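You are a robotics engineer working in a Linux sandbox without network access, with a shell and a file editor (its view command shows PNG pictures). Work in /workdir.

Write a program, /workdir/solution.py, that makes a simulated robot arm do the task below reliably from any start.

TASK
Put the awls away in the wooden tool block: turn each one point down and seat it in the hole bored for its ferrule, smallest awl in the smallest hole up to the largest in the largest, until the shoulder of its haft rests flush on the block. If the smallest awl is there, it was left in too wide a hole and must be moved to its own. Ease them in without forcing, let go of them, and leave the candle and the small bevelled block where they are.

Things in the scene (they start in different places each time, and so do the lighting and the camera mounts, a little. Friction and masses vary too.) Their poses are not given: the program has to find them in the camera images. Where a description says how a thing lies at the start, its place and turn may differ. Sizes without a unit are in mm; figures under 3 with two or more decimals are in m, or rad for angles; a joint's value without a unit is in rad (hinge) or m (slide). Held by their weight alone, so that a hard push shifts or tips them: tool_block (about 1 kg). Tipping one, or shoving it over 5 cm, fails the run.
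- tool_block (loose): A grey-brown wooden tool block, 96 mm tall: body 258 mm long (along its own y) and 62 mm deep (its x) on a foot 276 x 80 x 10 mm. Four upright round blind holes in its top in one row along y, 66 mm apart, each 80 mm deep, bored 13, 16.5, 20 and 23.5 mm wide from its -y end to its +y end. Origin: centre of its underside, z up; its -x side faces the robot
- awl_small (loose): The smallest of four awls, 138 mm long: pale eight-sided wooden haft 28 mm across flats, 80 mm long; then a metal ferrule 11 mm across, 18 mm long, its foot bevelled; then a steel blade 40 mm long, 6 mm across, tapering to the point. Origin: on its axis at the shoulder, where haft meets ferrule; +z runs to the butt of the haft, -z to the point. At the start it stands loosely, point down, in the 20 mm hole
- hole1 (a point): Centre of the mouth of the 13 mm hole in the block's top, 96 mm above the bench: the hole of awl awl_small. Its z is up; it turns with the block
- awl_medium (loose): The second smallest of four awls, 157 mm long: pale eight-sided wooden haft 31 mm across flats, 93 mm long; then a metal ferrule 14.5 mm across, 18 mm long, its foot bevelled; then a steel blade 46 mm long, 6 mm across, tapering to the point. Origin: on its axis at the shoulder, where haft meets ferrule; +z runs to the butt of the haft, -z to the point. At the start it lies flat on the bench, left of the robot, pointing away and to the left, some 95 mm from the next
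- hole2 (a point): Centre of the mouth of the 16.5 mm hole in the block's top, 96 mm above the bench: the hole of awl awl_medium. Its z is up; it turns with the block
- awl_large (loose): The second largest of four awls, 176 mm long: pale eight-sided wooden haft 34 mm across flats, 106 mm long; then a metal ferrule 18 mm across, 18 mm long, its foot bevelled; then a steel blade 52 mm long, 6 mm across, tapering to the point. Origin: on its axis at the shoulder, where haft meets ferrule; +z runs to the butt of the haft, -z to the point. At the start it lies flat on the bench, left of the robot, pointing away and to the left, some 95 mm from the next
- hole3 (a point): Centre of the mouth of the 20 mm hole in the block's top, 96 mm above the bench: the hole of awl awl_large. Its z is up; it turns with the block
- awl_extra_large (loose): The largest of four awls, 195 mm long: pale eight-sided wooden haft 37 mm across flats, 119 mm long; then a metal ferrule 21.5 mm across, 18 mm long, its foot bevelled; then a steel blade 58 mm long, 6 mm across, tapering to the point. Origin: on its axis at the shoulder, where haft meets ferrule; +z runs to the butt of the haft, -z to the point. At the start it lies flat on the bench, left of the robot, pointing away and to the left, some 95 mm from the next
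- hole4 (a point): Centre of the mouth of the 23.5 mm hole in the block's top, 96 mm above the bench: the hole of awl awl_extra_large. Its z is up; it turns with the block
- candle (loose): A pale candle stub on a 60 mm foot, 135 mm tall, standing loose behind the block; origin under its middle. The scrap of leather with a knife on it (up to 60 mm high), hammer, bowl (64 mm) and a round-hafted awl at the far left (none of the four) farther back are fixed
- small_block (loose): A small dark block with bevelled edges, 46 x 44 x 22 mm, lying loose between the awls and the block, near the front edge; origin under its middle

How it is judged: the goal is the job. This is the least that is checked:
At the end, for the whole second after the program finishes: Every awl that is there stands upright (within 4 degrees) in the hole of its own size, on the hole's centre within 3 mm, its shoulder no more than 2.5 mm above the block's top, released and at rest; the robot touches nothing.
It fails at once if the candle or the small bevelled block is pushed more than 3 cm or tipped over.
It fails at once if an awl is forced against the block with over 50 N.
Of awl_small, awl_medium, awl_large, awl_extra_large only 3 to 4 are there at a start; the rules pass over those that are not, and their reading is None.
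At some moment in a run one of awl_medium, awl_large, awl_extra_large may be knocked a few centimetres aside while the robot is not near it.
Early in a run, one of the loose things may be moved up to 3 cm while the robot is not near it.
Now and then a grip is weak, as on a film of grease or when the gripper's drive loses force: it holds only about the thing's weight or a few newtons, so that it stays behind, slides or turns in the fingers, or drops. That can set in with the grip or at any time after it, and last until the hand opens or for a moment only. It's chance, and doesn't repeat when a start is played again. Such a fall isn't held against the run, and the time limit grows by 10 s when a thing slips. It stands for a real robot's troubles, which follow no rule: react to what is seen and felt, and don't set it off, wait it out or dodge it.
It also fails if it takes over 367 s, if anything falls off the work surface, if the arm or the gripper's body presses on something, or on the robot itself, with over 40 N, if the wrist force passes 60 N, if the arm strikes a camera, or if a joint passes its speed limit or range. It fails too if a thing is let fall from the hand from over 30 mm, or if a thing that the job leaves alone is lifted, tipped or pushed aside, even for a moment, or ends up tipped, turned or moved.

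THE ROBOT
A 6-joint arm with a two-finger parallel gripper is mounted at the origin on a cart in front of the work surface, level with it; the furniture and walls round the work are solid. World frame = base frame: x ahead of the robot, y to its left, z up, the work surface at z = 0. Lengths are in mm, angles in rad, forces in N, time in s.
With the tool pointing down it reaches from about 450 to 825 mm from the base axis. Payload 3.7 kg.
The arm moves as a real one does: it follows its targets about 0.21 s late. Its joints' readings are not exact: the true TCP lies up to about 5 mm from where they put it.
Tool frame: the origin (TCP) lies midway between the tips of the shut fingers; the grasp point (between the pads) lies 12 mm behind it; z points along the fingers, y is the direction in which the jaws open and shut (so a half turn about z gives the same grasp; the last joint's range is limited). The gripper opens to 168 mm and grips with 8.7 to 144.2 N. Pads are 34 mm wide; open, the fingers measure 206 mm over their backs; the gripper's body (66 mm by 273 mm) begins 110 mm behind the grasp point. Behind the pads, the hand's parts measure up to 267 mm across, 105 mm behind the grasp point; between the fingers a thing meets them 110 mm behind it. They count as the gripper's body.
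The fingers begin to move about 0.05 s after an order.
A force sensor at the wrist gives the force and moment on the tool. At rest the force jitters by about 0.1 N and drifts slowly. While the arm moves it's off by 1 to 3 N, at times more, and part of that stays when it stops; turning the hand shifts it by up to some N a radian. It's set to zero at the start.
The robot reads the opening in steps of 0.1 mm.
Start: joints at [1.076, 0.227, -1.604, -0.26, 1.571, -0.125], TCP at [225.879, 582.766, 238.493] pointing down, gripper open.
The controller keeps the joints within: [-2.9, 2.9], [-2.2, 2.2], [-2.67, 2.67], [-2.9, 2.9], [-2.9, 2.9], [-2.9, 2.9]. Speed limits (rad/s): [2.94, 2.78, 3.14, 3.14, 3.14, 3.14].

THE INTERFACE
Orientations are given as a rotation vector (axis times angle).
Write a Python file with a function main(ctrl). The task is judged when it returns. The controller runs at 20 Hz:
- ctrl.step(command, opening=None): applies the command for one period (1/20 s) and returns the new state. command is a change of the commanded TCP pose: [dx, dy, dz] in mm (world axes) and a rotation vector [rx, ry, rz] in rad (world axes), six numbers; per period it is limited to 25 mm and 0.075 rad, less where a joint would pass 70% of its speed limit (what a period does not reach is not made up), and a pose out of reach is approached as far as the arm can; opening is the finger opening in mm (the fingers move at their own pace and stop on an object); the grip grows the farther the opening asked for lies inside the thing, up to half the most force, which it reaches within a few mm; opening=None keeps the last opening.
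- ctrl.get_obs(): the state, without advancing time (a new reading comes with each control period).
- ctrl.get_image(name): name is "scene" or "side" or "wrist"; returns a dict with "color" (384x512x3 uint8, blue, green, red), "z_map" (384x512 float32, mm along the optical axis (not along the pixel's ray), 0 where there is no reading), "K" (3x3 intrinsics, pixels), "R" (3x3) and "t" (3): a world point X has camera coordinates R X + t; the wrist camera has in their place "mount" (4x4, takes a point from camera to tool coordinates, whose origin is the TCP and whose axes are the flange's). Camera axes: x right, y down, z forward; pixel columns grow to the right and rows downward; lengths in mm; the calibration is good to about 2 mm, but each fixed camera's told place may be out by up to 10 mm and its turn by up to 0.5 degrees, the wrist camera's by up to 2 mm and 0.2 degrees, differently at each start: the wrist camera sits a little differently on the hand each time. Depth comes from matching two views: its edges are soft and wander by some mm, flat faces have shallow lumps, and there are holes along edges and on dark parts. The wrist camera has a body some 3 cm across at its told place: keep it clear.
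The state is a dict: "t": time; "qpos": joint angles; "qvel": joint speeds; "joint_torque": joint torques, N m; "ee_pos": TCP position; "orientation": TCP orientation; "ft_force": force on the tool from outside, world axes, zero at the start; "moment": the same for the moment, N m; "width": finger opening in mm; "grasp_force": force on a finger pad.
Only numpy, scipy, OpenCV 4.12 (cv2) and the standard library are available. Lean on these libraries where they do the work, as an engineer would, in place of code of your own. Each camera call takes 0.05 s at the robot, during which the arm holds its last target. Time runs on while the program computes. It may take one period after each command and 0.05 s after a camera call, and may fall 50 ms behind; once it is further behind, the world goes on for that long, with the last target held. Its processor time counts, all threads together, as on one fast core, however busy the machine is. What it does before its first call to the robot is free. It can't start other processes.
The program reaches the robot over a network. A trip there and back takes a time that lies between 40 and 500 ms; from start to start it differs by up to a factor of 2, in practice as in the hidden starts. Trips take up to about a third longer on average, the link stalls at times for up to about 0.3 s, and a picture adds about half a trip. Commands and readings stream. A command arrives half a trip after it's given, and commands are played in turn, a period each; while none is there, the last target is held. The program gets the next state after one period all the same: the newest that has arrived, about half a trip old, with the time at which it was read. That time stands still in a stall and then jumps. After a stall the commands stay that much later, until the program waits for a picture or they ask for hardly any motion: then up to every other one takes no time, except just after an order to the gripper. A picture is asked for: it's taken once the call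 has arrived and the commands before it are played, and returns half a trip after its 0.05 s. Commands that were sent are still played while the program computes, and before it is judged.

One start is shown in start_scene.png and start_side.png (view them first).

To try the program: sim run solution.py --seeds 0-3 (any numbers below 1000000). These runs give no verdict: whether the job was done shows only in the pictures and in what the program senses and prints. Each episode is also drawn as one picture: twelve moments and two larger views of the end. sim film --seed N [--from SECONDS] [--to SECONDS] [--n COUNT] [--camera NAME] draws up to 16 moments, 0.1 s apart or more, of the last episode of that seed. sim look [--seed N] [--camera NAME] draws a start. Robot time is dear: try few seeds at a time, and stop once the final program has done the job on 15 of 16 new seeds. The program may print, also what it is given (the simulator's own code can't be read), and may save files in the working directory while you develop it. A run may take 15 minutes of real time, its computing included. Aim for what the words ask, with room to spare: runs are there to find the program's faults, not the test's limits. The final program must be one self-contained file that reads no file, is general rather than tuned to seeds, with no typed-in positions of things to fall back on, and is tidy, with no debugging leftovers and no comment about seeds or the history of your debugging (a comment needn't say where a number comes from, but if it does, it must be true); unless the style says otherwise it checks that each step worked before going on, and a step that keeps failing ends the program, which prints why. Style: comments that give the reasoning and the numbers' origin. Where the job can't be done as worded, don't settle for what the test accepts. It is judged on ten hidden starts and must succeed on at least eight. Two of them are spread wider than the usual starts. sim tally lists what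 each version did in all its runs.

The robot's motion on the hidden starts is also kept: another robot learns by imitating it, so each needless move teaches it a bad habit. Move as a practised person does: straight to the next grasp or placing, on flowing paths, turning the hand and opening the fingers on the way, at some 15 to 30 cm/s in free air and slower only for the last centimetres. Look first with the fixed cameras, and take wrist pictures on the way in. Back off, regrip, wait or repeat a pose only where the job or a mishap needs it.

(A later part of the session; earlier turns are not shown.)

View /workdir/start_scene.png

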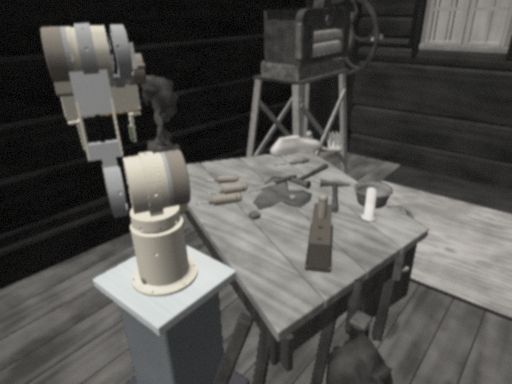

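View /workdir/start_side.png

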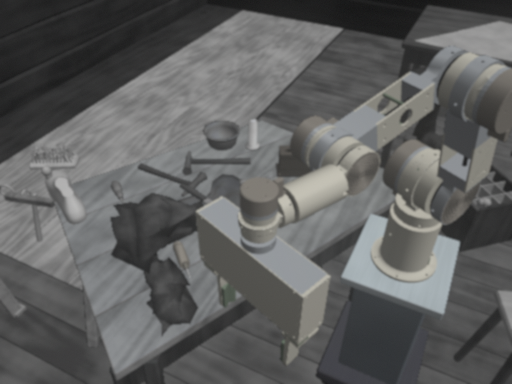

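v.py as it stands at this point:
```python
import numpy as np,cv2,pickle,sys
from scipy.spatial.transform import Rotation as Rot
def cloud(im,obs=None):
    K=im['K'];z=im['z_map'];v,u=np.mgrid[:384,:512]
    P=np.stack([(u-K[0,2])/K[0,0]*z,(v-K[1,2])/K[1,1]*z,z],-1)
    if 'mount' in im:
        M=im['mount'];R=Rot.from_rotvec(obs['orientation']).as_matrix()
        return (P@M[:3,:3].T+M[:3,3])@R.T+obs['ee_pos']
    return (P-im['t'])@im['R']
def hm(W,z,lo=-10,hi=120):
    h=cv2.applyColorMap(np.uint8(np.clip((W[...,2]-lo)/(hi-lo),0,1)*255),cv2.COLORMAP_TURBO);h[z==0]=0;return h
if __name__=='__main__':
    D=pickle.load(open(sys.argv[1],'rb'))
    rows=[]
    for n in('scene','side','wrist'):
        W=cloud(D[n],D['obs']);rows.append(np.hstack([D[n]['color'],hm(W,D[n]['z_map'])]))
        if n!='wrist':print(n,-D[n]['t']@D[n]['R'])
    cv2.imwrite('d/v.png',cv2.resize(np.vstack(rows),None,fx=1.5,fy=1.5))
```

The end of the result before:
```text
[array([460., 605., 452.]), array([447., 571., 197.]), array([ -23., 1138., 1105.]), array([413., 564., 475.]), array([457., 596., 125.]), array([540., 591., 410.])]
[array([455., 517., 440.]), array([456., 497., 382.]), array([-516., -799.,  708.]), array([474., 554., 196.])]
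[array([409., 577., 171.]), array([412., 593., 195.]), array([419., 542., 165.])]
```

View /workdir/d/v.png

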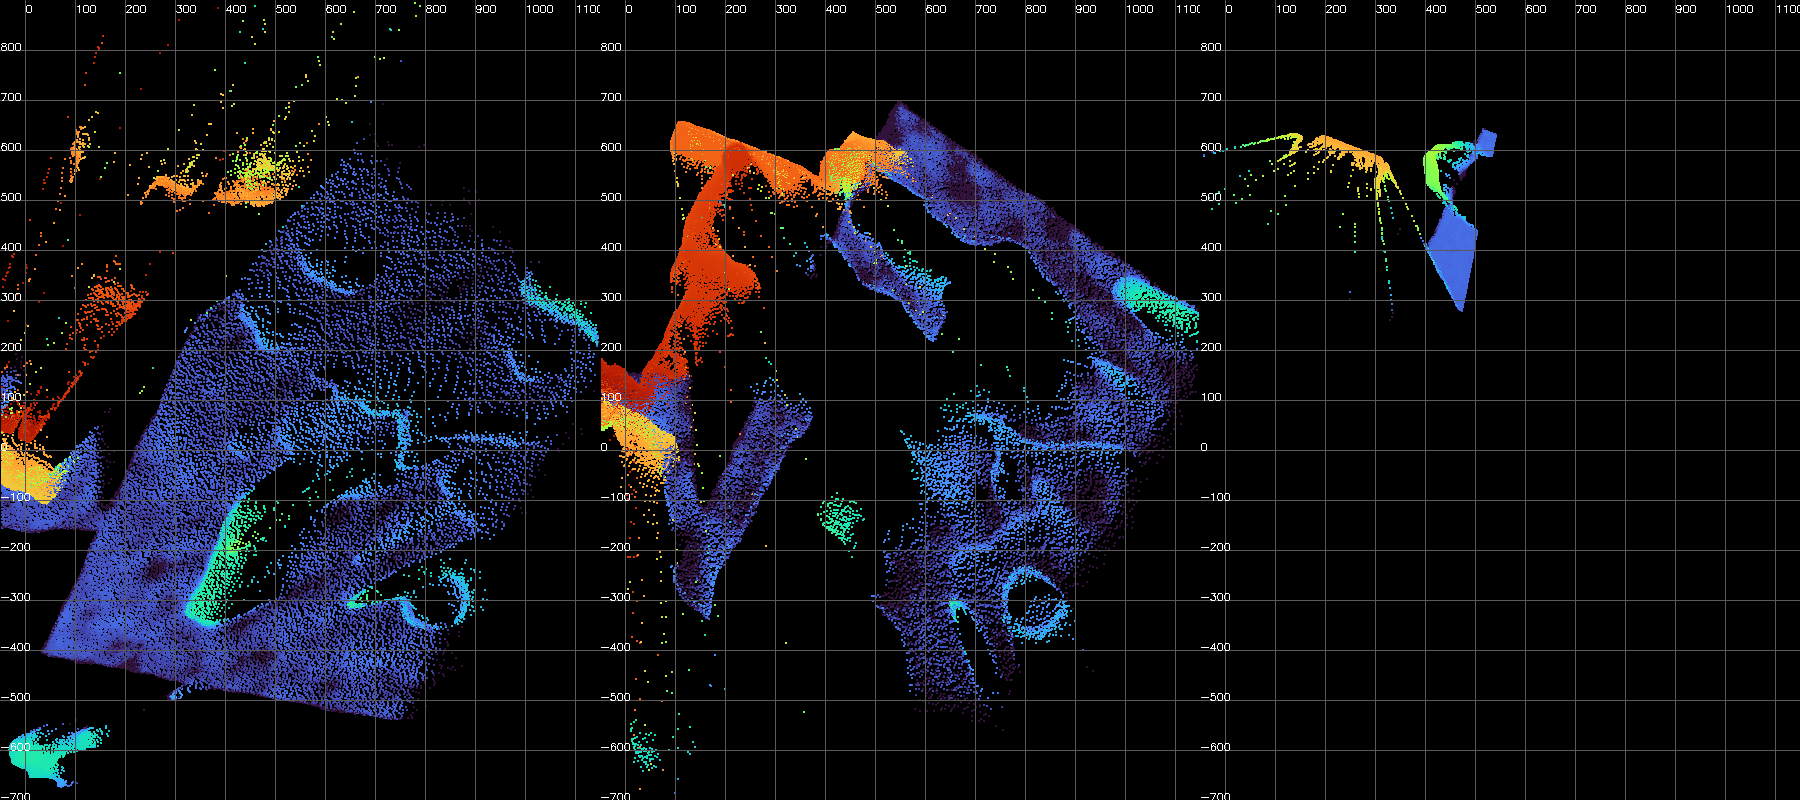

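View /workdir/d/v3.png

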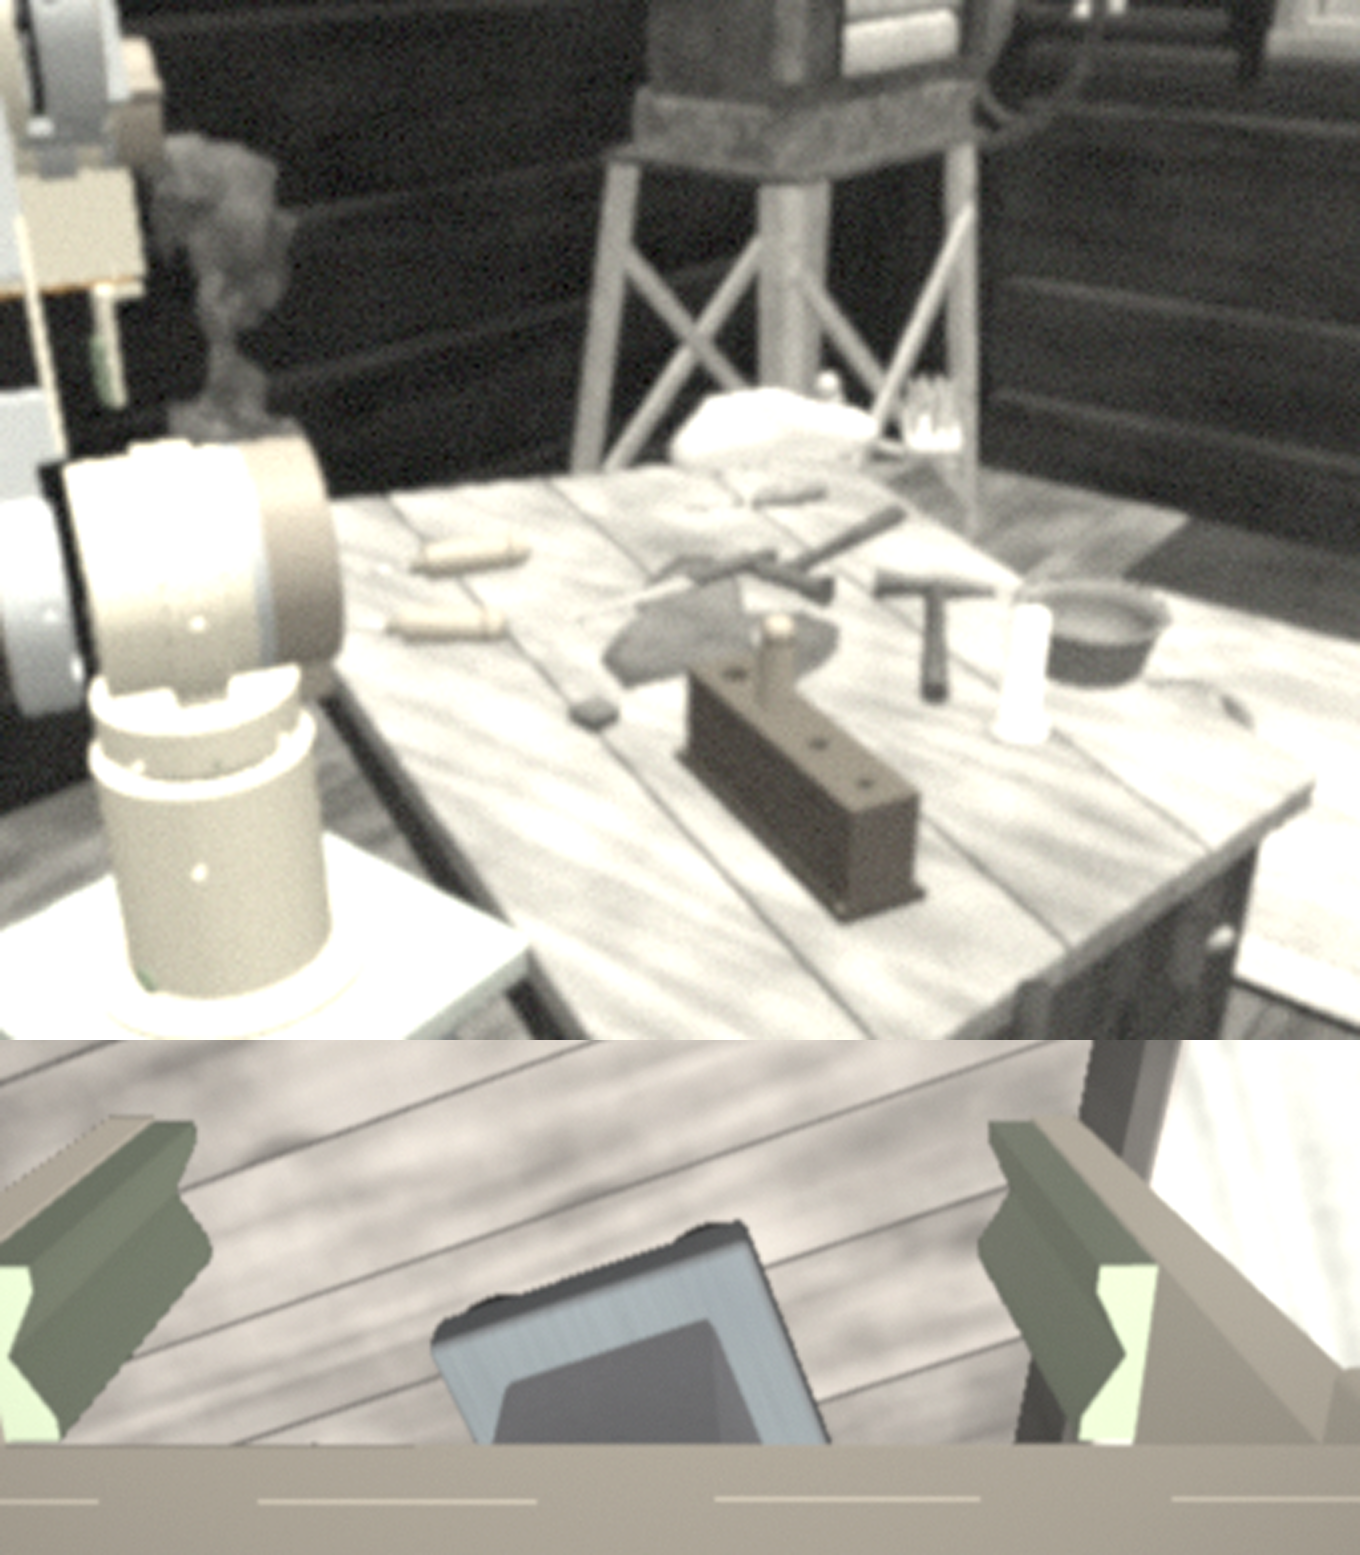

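```bash
cd /workdir; cat > ex1.py <<'E'
import numpy as np, pickle, time
from scipy.spatial.transform import Rotation as Rot
def ori(psi,tau): return Rot.from_euler('ZY',[np.radians(psi),-np.radians(tau)])*Rot.from_rotvec([np.pi,0,0])
def main(ctrl):
    o=ctrl.get_obs(); L=[];I=[]
    S={'p':o['ee_pos'].copy(),'R':Rot.from_rotvec(o['orientation'])}
    def step(c,op=None):
        o=ctrl.step(c,op);L.append((dict(o),S['p'].copy(),S['R'].as_rotvec()));return o
    def go(p,R,op=None,wait=10):
        p0,R0=S['p'].copy(),S['R'];d=np.array(p)-p0;w=(R*R0.inv()).as_rotvec()
        n=int(max(np.linalg.norm(d)/9,np.linalg.norm(w)/.035,8));s=np.linspace(0,1,n+1);s=s*s*(3-2*s)
        for a,b in zip(s,s[1:]):
            S['p']=p0+b*d;S['R']=Rot.from_rotvec(b*w)*R0
            step(np.r_[d,w]*(b-a),op)
        for _ in range(wait):step(np.zeros(6))
    def pic(n):
        a=ctrl.get_obs();im=ctrl.get_image(n);o=ctrl.get_obs();I.append((n,im,dict(o),dict(a)));print(len(I)-1,n,a['t'],o['t'],o['ee_pos'].round(1),S['p'],o['qpos'].round(2),o['ft_force'].round(1))
    pic('scene');pic('side')
    go([300,340,250],ori(75,0),80,0)
    go([500,230,200],ori(90,0),None,0);pic('wrist');pic('wrist');pic('wrist')
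    go([520,200,130],ori(115,45));pic('wrist')
    go([520,150,200],ori(90,20));pic('wrist')
    go([450,-60,260],ori(65,-45));pic('wrist');pic('scene');pic('side')
    go([420,-130,220],ori(65,-45));pic('wrist')
    go([420,-160,260],ori(30,-40),0);pic('wrist')
    go([480,-200,280],ori(65,0),40);pic('wrist')
    pickle.dump((L,I),open('d/ex1_%d.pkl'%(time.time()%1e5),'wb'))
E
sim run ex1.py --seeds 0; ls d pics
```

```text
seed 0: stopped at 1.35 s: the arm or the gripper's body pressed on something with over 40 N (gripper body/arm wrist3 on rag_1_c3) (1.35 s)
  peaks (forces smoothed over 0.04 s; joint_speed as a share of its limit): {'wrist_N': 48.44, 'joint_speed': 0.23}
  printed:
    0 scene 0.0 0.2417 [225.7 582.4 238. ] [225.66762213 582.37112997 237.96111396] [ 1.08  0.23 -1.6  -0.26  1.57 -0.13] [ 0. -0. -0.]
    1 side 0.2417 0.6167 [225.7 582.4 238. ] [225.66762213 582.37112997 237.96111396] [ 1.08  0.23 -1.6  -0.26  1.57 -0.13] [ 0.  -0.1  0.1]
seed 0 drawn, picture: /workdir/pics/film_3_0.png
1 run
d:
cap_22932438.pkl
cap_22932470.pkl
v.png
v3.png

pics:
film_3_0.png
look_1.png
```

```bash
cd /workdir; cat > v4.py <<'E'
from v import *
out=[]
for f in ('d/cap_22932438.pkl','d/cap_22932470.pkl'):
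  D=pickle.load(open(f,'rb'))
  b=np.zeros((600,1800,3),np.uint8)
  for n,col in(('scene',(0,0,255)),('side',(0,255,0)),('wrist',(255,100,0))):
    z=D[n]['z_map'];W=cloud(D[n],D['obs']);k=np.ones((3,3))
    ok=(z>0)&(cv2.dilate(z,k)-cv2.erode(z,k)<30)&(W[...,2]>40)&(W[...,2]<600)&(W[...,0]>50)&(W[...,0]<650)&(W[...,1]>250)&(W[...,1]<850)
    P=W[ok];x=(P[:,0]-50).astype(int);y=(P[:,1]-250).astype(int);h=P[:,2].astype(int)
    b[599-y,x]=col;b[599-h,600+x]=col;b[599-h,1200+y]=col
  for i in range(50,1800,100):cv2.line(b,(i,0),(i,600),(70,70,70));cv2.putText(b,str(i%600+(50 if i<1200 else 250)),(i,12),0,.4,(255,255,255))
  for i in range(0,600,50):cv2.line(b,(0,i),(1800,i),(70,70,70));cv2.putText(b,str(850-i),(0,i),0,.4,(255,255,255));cv2.putText(b,str(600-i),(600,i),0,.4,(255,255,255))
  out.append(b)
cv2.imwrite('d/v.png',np.vstack(out))
E
python3 v4.py
```

View /workdir/d/v.png

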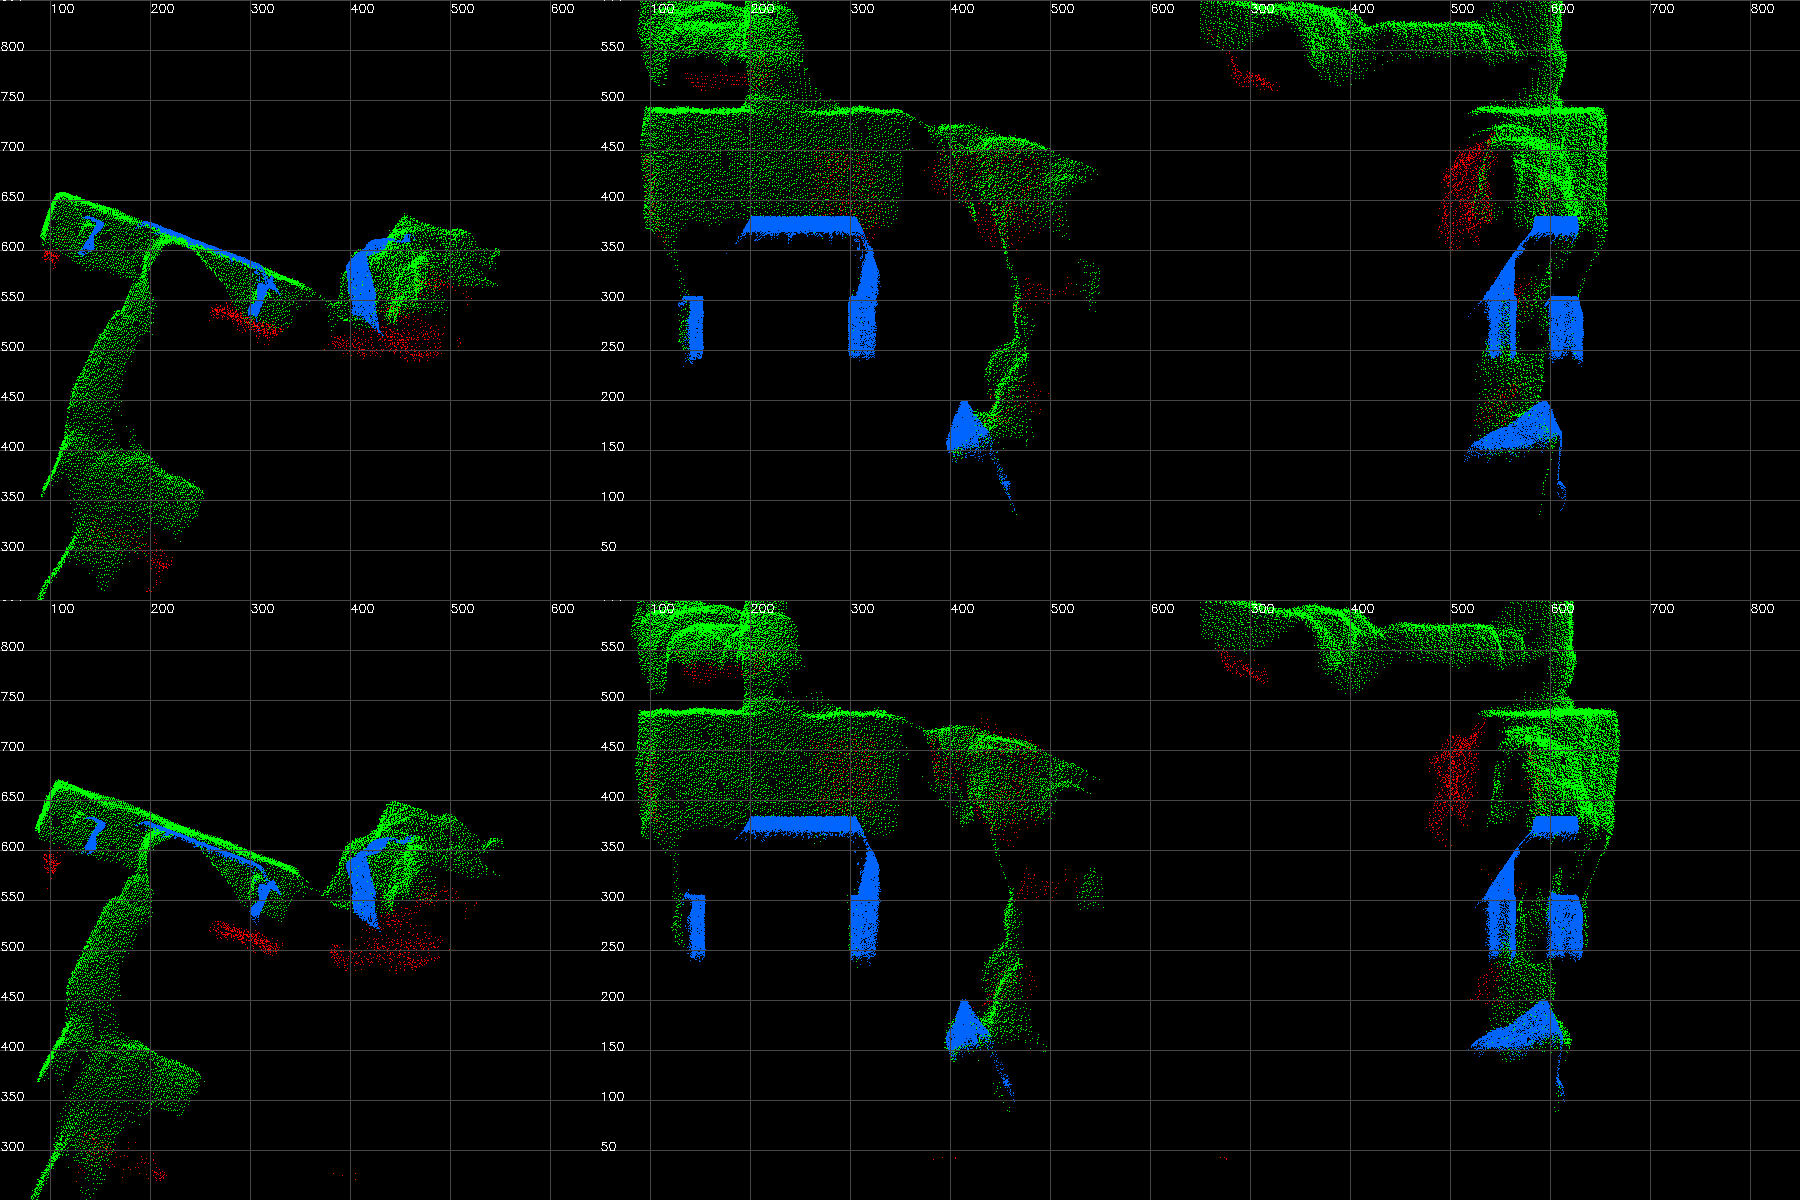

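```bash
cd /workdir; sed -i 's/go(\[300,340,250\],ori(75,0),80,0)/go([205,410,240],ori(72,0),80,0);go([360,290,220],ori(80,0),80,0)/' ex1.py; sim run ex1.py --seeds 0; ls d pics
```

```text
seed 0: ran (18.26 s)
  peaks (forces smoothed over 0.04 s; joint_speed as a share of its limit): {'wrist_N': 2.58, 'joint_speed': 0.38}
  printed:
    0 scene 0.0 0.2417 [225.7 582.4 238. ] [225.66762213 582.37112997 237.96111396] [ 1.08  0.23 -1.6  -0.26  1.57 -0.13] [ 0. -0. -0.]
    1 side 0.2417 0.6167 [225.7 582.4 238. ] [225.66762213 582.37112997 237.96111396] [ 1.08  0.23 -1.6  -0.26  1.57 -0.13] [ 0.  -0.1  0.1]
    2 wrist 3.4583 3.8833 [494.4 232.3 199. ] [500. 230. 200.] [ 0.3   0.04 -1.94 -0.41  1.57 -1.27] [ 1.  -0.7 -0.9]
    3 wrist 3.8833 4.275 [499.8 231.  201.2] [500. 230. 200.] [ 0.29  0.05 -1.93 -0.41  1.57 -1.28] [-0.3  0.   0.1]
    4 wrist 4.275 4.5833 [500.2 230.5 200.6] [500. 230. 200.] [ 0.29  0.05 -1.93 -0.41  1.57 -1.28] [-0.4  0.1 -0.2]
    5 wrist 6.3583 6.6833 [520.3 200.6 131.2] [520. 200. 130.] [-0.13  0.37 -1.71 -0.02  2.21 -2.3 ] [-0.6 -0.5  1. ]
    6 wrist 8.075 8.4167 [520.2 150.2 200. ] [520. 150. 200.] [-0.07 -0.02 -2.05 -0.43  1.92 -1.64] [-0.6  0.   0.6]
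    7 wrist 10.625 10.975 [450.2 -59.5 260.7] [450. -60. 260.] [ 0.11  0.09 -1.64  0.31  0.93 -0.86] [-0.1 -0.4 -0.8]
    8 scene 10.975 11.2583 [450.2 -59.5 260.6] [450. -60. 260.] [ 0.11  0.09 -1.64  0.31  0.92 -0.86] [-0.2 -0.4 -0.8]
    9 side 11.2583 11.65 [450.2 -59.5 260.5] [450. -60. 260.] [ 0.11  0.09 -1.64  0.31  0.92 -0.86] [-0.2 -0.2 -0.8]
    10 wrist 12.6167 13.0083 [ 420.5 -129.2  220.6] [ 420. -130.  220.] [-0.01 -0.02 -1.95  0.03  0.87 -1.  ] [ 0.1 -0.5 -0.7]
    11 wrist 14.325 14.7083 [ 420.2 -159.2  260.7] [ 420. -160.  260.] [-0.23  0.21 -1.41  0.5   1.12 -0.62] [ 0.4 -0.6 -0.8]
    12 wrist 16.5 16.8667 [ 480.4 -199.2  281. ] [ 480. -200.  280.] [-0.54 -0.12 -1.83 -0.15  1.57 -1.68] [ 0.   0.1 -0. ]
seed 0 drawn, picture: /workdir/pics/film_4_0.png
1 run
d:
cap_22932438.pkl
cap_22932470.pkl
ex1_23071.pkl
v.png
v3.png

pics:
film_3_0.png
film_4_0.png
look_1.png
```

```bash
cd /workdir; cat > v5.py <<'E'
from v import *
L,I=pickle.load(open(sys.argv[1],'rb'))
t=[]
for i in map(int,sys.argv[2:]):
    n,im,o,_=I[i];W=cloud(im,o);t.append(np.hstack([im['color'],hm(W,im['z_map'])]))
if len(t)%2:t.append(t[-1]*0)
cv2.imwrite('d/v.png',np.vstack([np.hstack(t[i:i+2]) for i in range(0,len(t),2)]))
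E
python3 v5.py d/ex1_23071.pkl 4 5 6 7 10 11 12 9
cat > fk.py <<'E'
from v import *
from scipy.optimize import least_squares
L,I=pickle.load(open('d/ex1_23071.pkl','rb'))
Q=np.array([l[0]['qpos'] for l in L]);P=np.array([l[0]['ee_pos'] for l in L]);R=Rot.from_rotvec([l[0]['orientation'] for l in L])
import itertools
best=[]
for s5,s6,ax5,ax6 in itertools.product((1,-1),(1,-1),'xz','xyz'):
    E=lambda a,q:Rot.from_euler(a,q)
    A=E('z',Q[:,0])*E('y',Q[:,1]-Q[:,2]+Q[:,3])*E(ax5,s5*Q[:,4])*E(ax6,s6*Q[:,5])
    C=A.inv()*R;best.append(((C*C.mean().inv()).magnitude().max(),s5,s6,ax5,ax6,C.mean().as_matrix().round(3)))
best.sort(key=lambda b:b[0]);print(best[:2])
_,s5,s6,ax5,ax6,_=best[0]
F=[E('z',Q[:,0]),E('z',Q[:,0])*E('y',Q[:,1]),E('z',Q[:,0])*E('y',Q[:,1]-Q[:,2]),E('z',Q[:,0])*E('y',Q[:,1]-Q[:,2]+Q[:,3])]
cols=[F[0].as_matrix()]+[f.as_matrix()[:,:,[0,2]] for f in F[1:]]+[R.as_matrix()]
A=np.concatenate(cols,2).reshape(-1,12);x=np.linalg.lstsq(A,P.ravel(),rcond=None)[0];print(x.round(2),np.abs(A@x-P.ravel()).max())
for l in L[40:110]:print(round(l[0]['t'],3),l[0]['ee_pos'].round(1),l[1].round(1),l[0]['width'],l[0]['ft_force'].round(1))
E
python3 fk.py
```

View /workdir/d/v.png

View /workdir/pics/film_4_0.png

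```text
[(np.float64(1.3517848686956843e-15), 1, -1, 'z', 'y', array([[-0., -1., -0.],
       [ 0.,  0., -1.],
       [ 1., -0.,  0.]])), (np.float64(0.8430833892672527), -1, 1, 'x', 'x', array([[ 0.031, -0.227,  0.973],
       [-0.997, -0.077,  0.014],
       [ 0.072, -0.971, -0.229]]))]
[  0.    78.   309.58   0.   334.6    0.   325.74   0.   230.16   0.
   0.   313.39] 7.958078640513122e-13
2.633 [304.2 334.7 227.8] [361.4 289.4 219.8] 80.008 [ 0.1 -0.4  0. ]
2.683 [314.2 326.8 226.4] [365.4 287.7 219.2] 80.008 [ 0.2 -0.1 -0.8]
2.767 [329.2 314.6 223.9] [371.5 285.1 218.4] 80.008 [ 1.8  0.9 -0.9]
2.8 [334.4 310.  222.7] [379.6 281.6 217.2] 80.008 [ 1.4 -0.7 -1.4]
2.833 [339.1 305.9 221.6] [389.2 277.5 215.8] 80.008 [ 0.9 -0.1 -0.4]
2.883 [345.3 300.6 220.4] [400.  272.9 214.3] 80.008 [ 1.1 -1.8 -0.2]
2.95 [351.7 295.4 219.3] [411.7 267.9 212.6] 80.008 [ 1.4 -0.9  0. ]
3.008 [355.6 292.5 219. ] [423.8 262.6 210.9] 80.008 [-0.8 -1.5 -0.4]
3.058 [358.8 291.  219.2] [436.2 257.4 209.1] 80.008 [-0.6 -0.1  0.4]
3.108 [362.7 289.7 219.6] [448.3 252.1 207.4] 80.008 [-1.   1.2  0.1]
3.142 [366.  288.7 219.7] [460.  247.1 205.7] 80.008 [-1.7  0.7  0.6]
3.167 [368.8 287.7 219.7] [470.8 242.5 204.2] 80.008 [-2.3  0.7 -0. ]
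3.217 [375.5 285.1 219.1] [480.4 238.4 202.8] 80.008 [-2.2 -0.2  1. ]
3.317 [392.9 277.8 216.8] [488.5 234.9 201.6] 80.008 [-0.4 -1.1  0.1]
3.325 [394.6 277.1 216.6] [494.6 232.3 200.8] 80.008 [-0.3 -0.7 -0.1]
3.375 [405.1 272.6 214.9] [498.6 230.6 200.2] 80.008 [-1.7 -0.3 -0.4]
3.458 [423.9 264.4 211.9] [500. 230. 200.] 80.008 [-0.5  0.3  0.3]
4.65 [500.2 230.4 200.6] [500.1 229.9 199.7] 80.008 [-0.5  0.1 -0.1]
4.675 [500.2 230.4 200.6] [500.4 229.5 198.7] 80.008 [-0.6  0.1 -0.2]
4.708 [500.2 230.4 200.6] [500.8 228.8 197.2] 80.008 [-0.6 -0.  -0.1]
4.758 [500.2 230.4 200.6] [501.4 227.9 195.2] 80.008 [-0.6  0.  -0.1]
4.858 [500.2 230.4 200.6] [502.1 226.9 192.7] 80.008 [-0.6  0.1 -0.2]
4.908 [500.2 230.5 200.6] [502.9 225.6 189.8] 80.008 [-0.5  0.1 -0.3]
4.942 [500.3 230.6 200.7] [503.8 224.3 186.6] 80.008 [-0.6  0.4 -0.1]
4.992 [500.8 231.  200.9] [504.8 222.8 183.1] 80.008 [-0.2  0.7  0.7]
5.058 [501.2 231.3 200.2] [505.9 221.1 179.3] 80.008 [-0.6  0.8  0.5]
5.1 [501.2 231.  199.1] [507.  219.4 175.4] 80.008 [-1.5  1.3 -0.2]
5.15 [501.4 230.3 197.3] [508.2 217.7 171.3] 80.008 [-2.1  0.4 -0.6]
5.192 [501.8 229.5 195.8] [509.4 215.9 167.1] 80.008 [-1.3 -0.3  0.2]
5.242 [502.4 228.5 193.7] [510.6 214.1 162.9] 80.008 [-0.5 -0.3  0.7]
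5.3 [503.2 226.9 191. ] [511.8 212.3 158.7] 80.008 [-0.3 -0.   0.3]
5.35 [504.  225.8 188.3] [513.  210.6 154.6] 80.008 [-0.8  0.7  1.5]
5.4 [504.8 224.5 185.2] [514.1 208.9 150.7] 80.008 [-1.8  1.1 -0.9]
5.442 [505.8 223.  182.7] [515.2 207.2 146.9] 80.008 [-0.9  0.1  1.2]
5.467 [506.4 222.2 181.1] [516.2 205.7 143.4] 80.008 [-1.3 -0.1  1. ]
5.517 [507.2 220.7 177.5] [517.1 204.4 140.2] 80.008 [-1.5 -0.3  2.5]
5.6 [508.  217.9 170.5] [517.9 203.1 137.3] 80.008 [-1.4  0.4  1.1]
5.65 [509.  216.  166.3] [518.6 202.1 134.8] 80.008 [-1.6  0.   1.5]
5.7 [510.2 214.  162.3] [519.2 201.2 132.8] 80.008 [-0.8 -0.6  1.6]
5.75 [511.4 212.  158.2] [519.6 200.5 131.3] 80.008 [-0.6 -1.2  1.4]
5.8 [512.7 210.1 154.1] [519.9 200.1 130.3] 80.008 [-0.1 -0.9  1.1]
5.85 [513.9 208.2 150.2] [520. 200. 130.] 80.008 [-0.4 -1.1  0.4]
5.908 [515.2 206.2 145.9] [520. 200. 130.] 80.008 [-0.1 -1.4  0.8]
5.95 [516.1 204.9 143. ] [520. 200. 130.] 80.008 [ 0.6 -1.   1.1]
6.0 [517.1 203.5 139.8] [520. 200. 130.] 80.008 [ 0.4 -0.4  1. ]
6.033 [517.7 202.6 137.8] [520. 200. 130.] 80.008 [-0.2 -1.1  0.5]
6.058 [518.2 202.  136.4] [520. 200. 130.] 80.008 [ 0.  -0.9  0.1]
6.108 [518.9 201.  133.9] [520. 200. 130.] 80.008 [-0.2 -0.9  0.2]
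6.192 [519.7 199.8 130.8] [520. 200. 130.] 80.008 [-0.4 -1.6 -0.1]
6.258 [520.  199.4 129.5] [520. 200. 130.] 80.008 [-0.9 -1.4 -0.1]
6.308 [520.  199.5 129.4] [520. 200. 130.] 80.008 [-1.1 -1.  -0.1]
6.358 [520.  199.8 129.8] [520. 200. 130.] 80.008 [-0.8 -0.6  0.4]
6.767 [520.2 200.7 130.9] [520.  199.5 130.7] 80.008 [-0.9 -0.5  0.8]
6.833 [520.1 200.7 130.7] [520.  198.1 132.7] 80.008 [-1.1 -0.3  0.9]
6.883 [520.1 200.7 130.7] [520.  195.9 135.8] 80.008 [-0.9 -0.3  0.9]
6.925 [520.1 200.6 130.6] [520.  193.  139.8] 80.008 [-1.  -0.2  0.8]
6.975 [520.2 200.6 130.6] [520.  189.6 144.6] 80.008 [-0.9 -0.3  0.9]
7.025 [520.2 200.5 130.6] [520.  185.7 150. ] 80.008 [-0.9 -0.3  0.8]
7.075 [520.2 200.4 130.6] [520.  181.5 155.8] 80.008 [-1.  -0.3  0.6]
7.125 [520.6 200.2 130.8] [520.  177.2 161.9] 80.008 [-0.3  0.1  0.7]
7.175 [520.5 199.2 131.1] [520.  172.8 168.1] 80.008 [-0.3  0.2 -0.2]
7.225 [520.1 197.7 132.3] [520.  168.5 174.2] 80.008 [-0.2 -0.  -1. ]
7.275 [519.9 195.6 134.7] [520.  164.3 180. ] 80.008 [-0.6 -0.4 -1.4]
7.333 [520.  192.3 139. ] [520.  160.4 185.4] 80.008 [ 0.1 -0.6 -0.6]
7.383 [520.2 188.9 143.7] [520.  157.  190.2] 80.008 [-0.8 -0.2  0.3]
7.425 [520.4 185.9 148.2] [520.  154.1 194.2] 80.008 [-1.3  0.2  0.7]
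7.475 [520.6 182.1 153.7] [520.  151.9 197.3] 80.008 [-1.   0.2  0.6]
7.517 [520.7 178.8 158.5] [520.  150.5 199.3] 80.008 [-0.4 -0.4  0.4]
7.567 [520.7 174.9 164.4] [520. 150. 200.] 80.008 [-0.4  0.  -0.2]
7.608 [520.6 171.5 169.4] [520. 150. 200.] 80.008 [-1.  -0.4  0. ]
```

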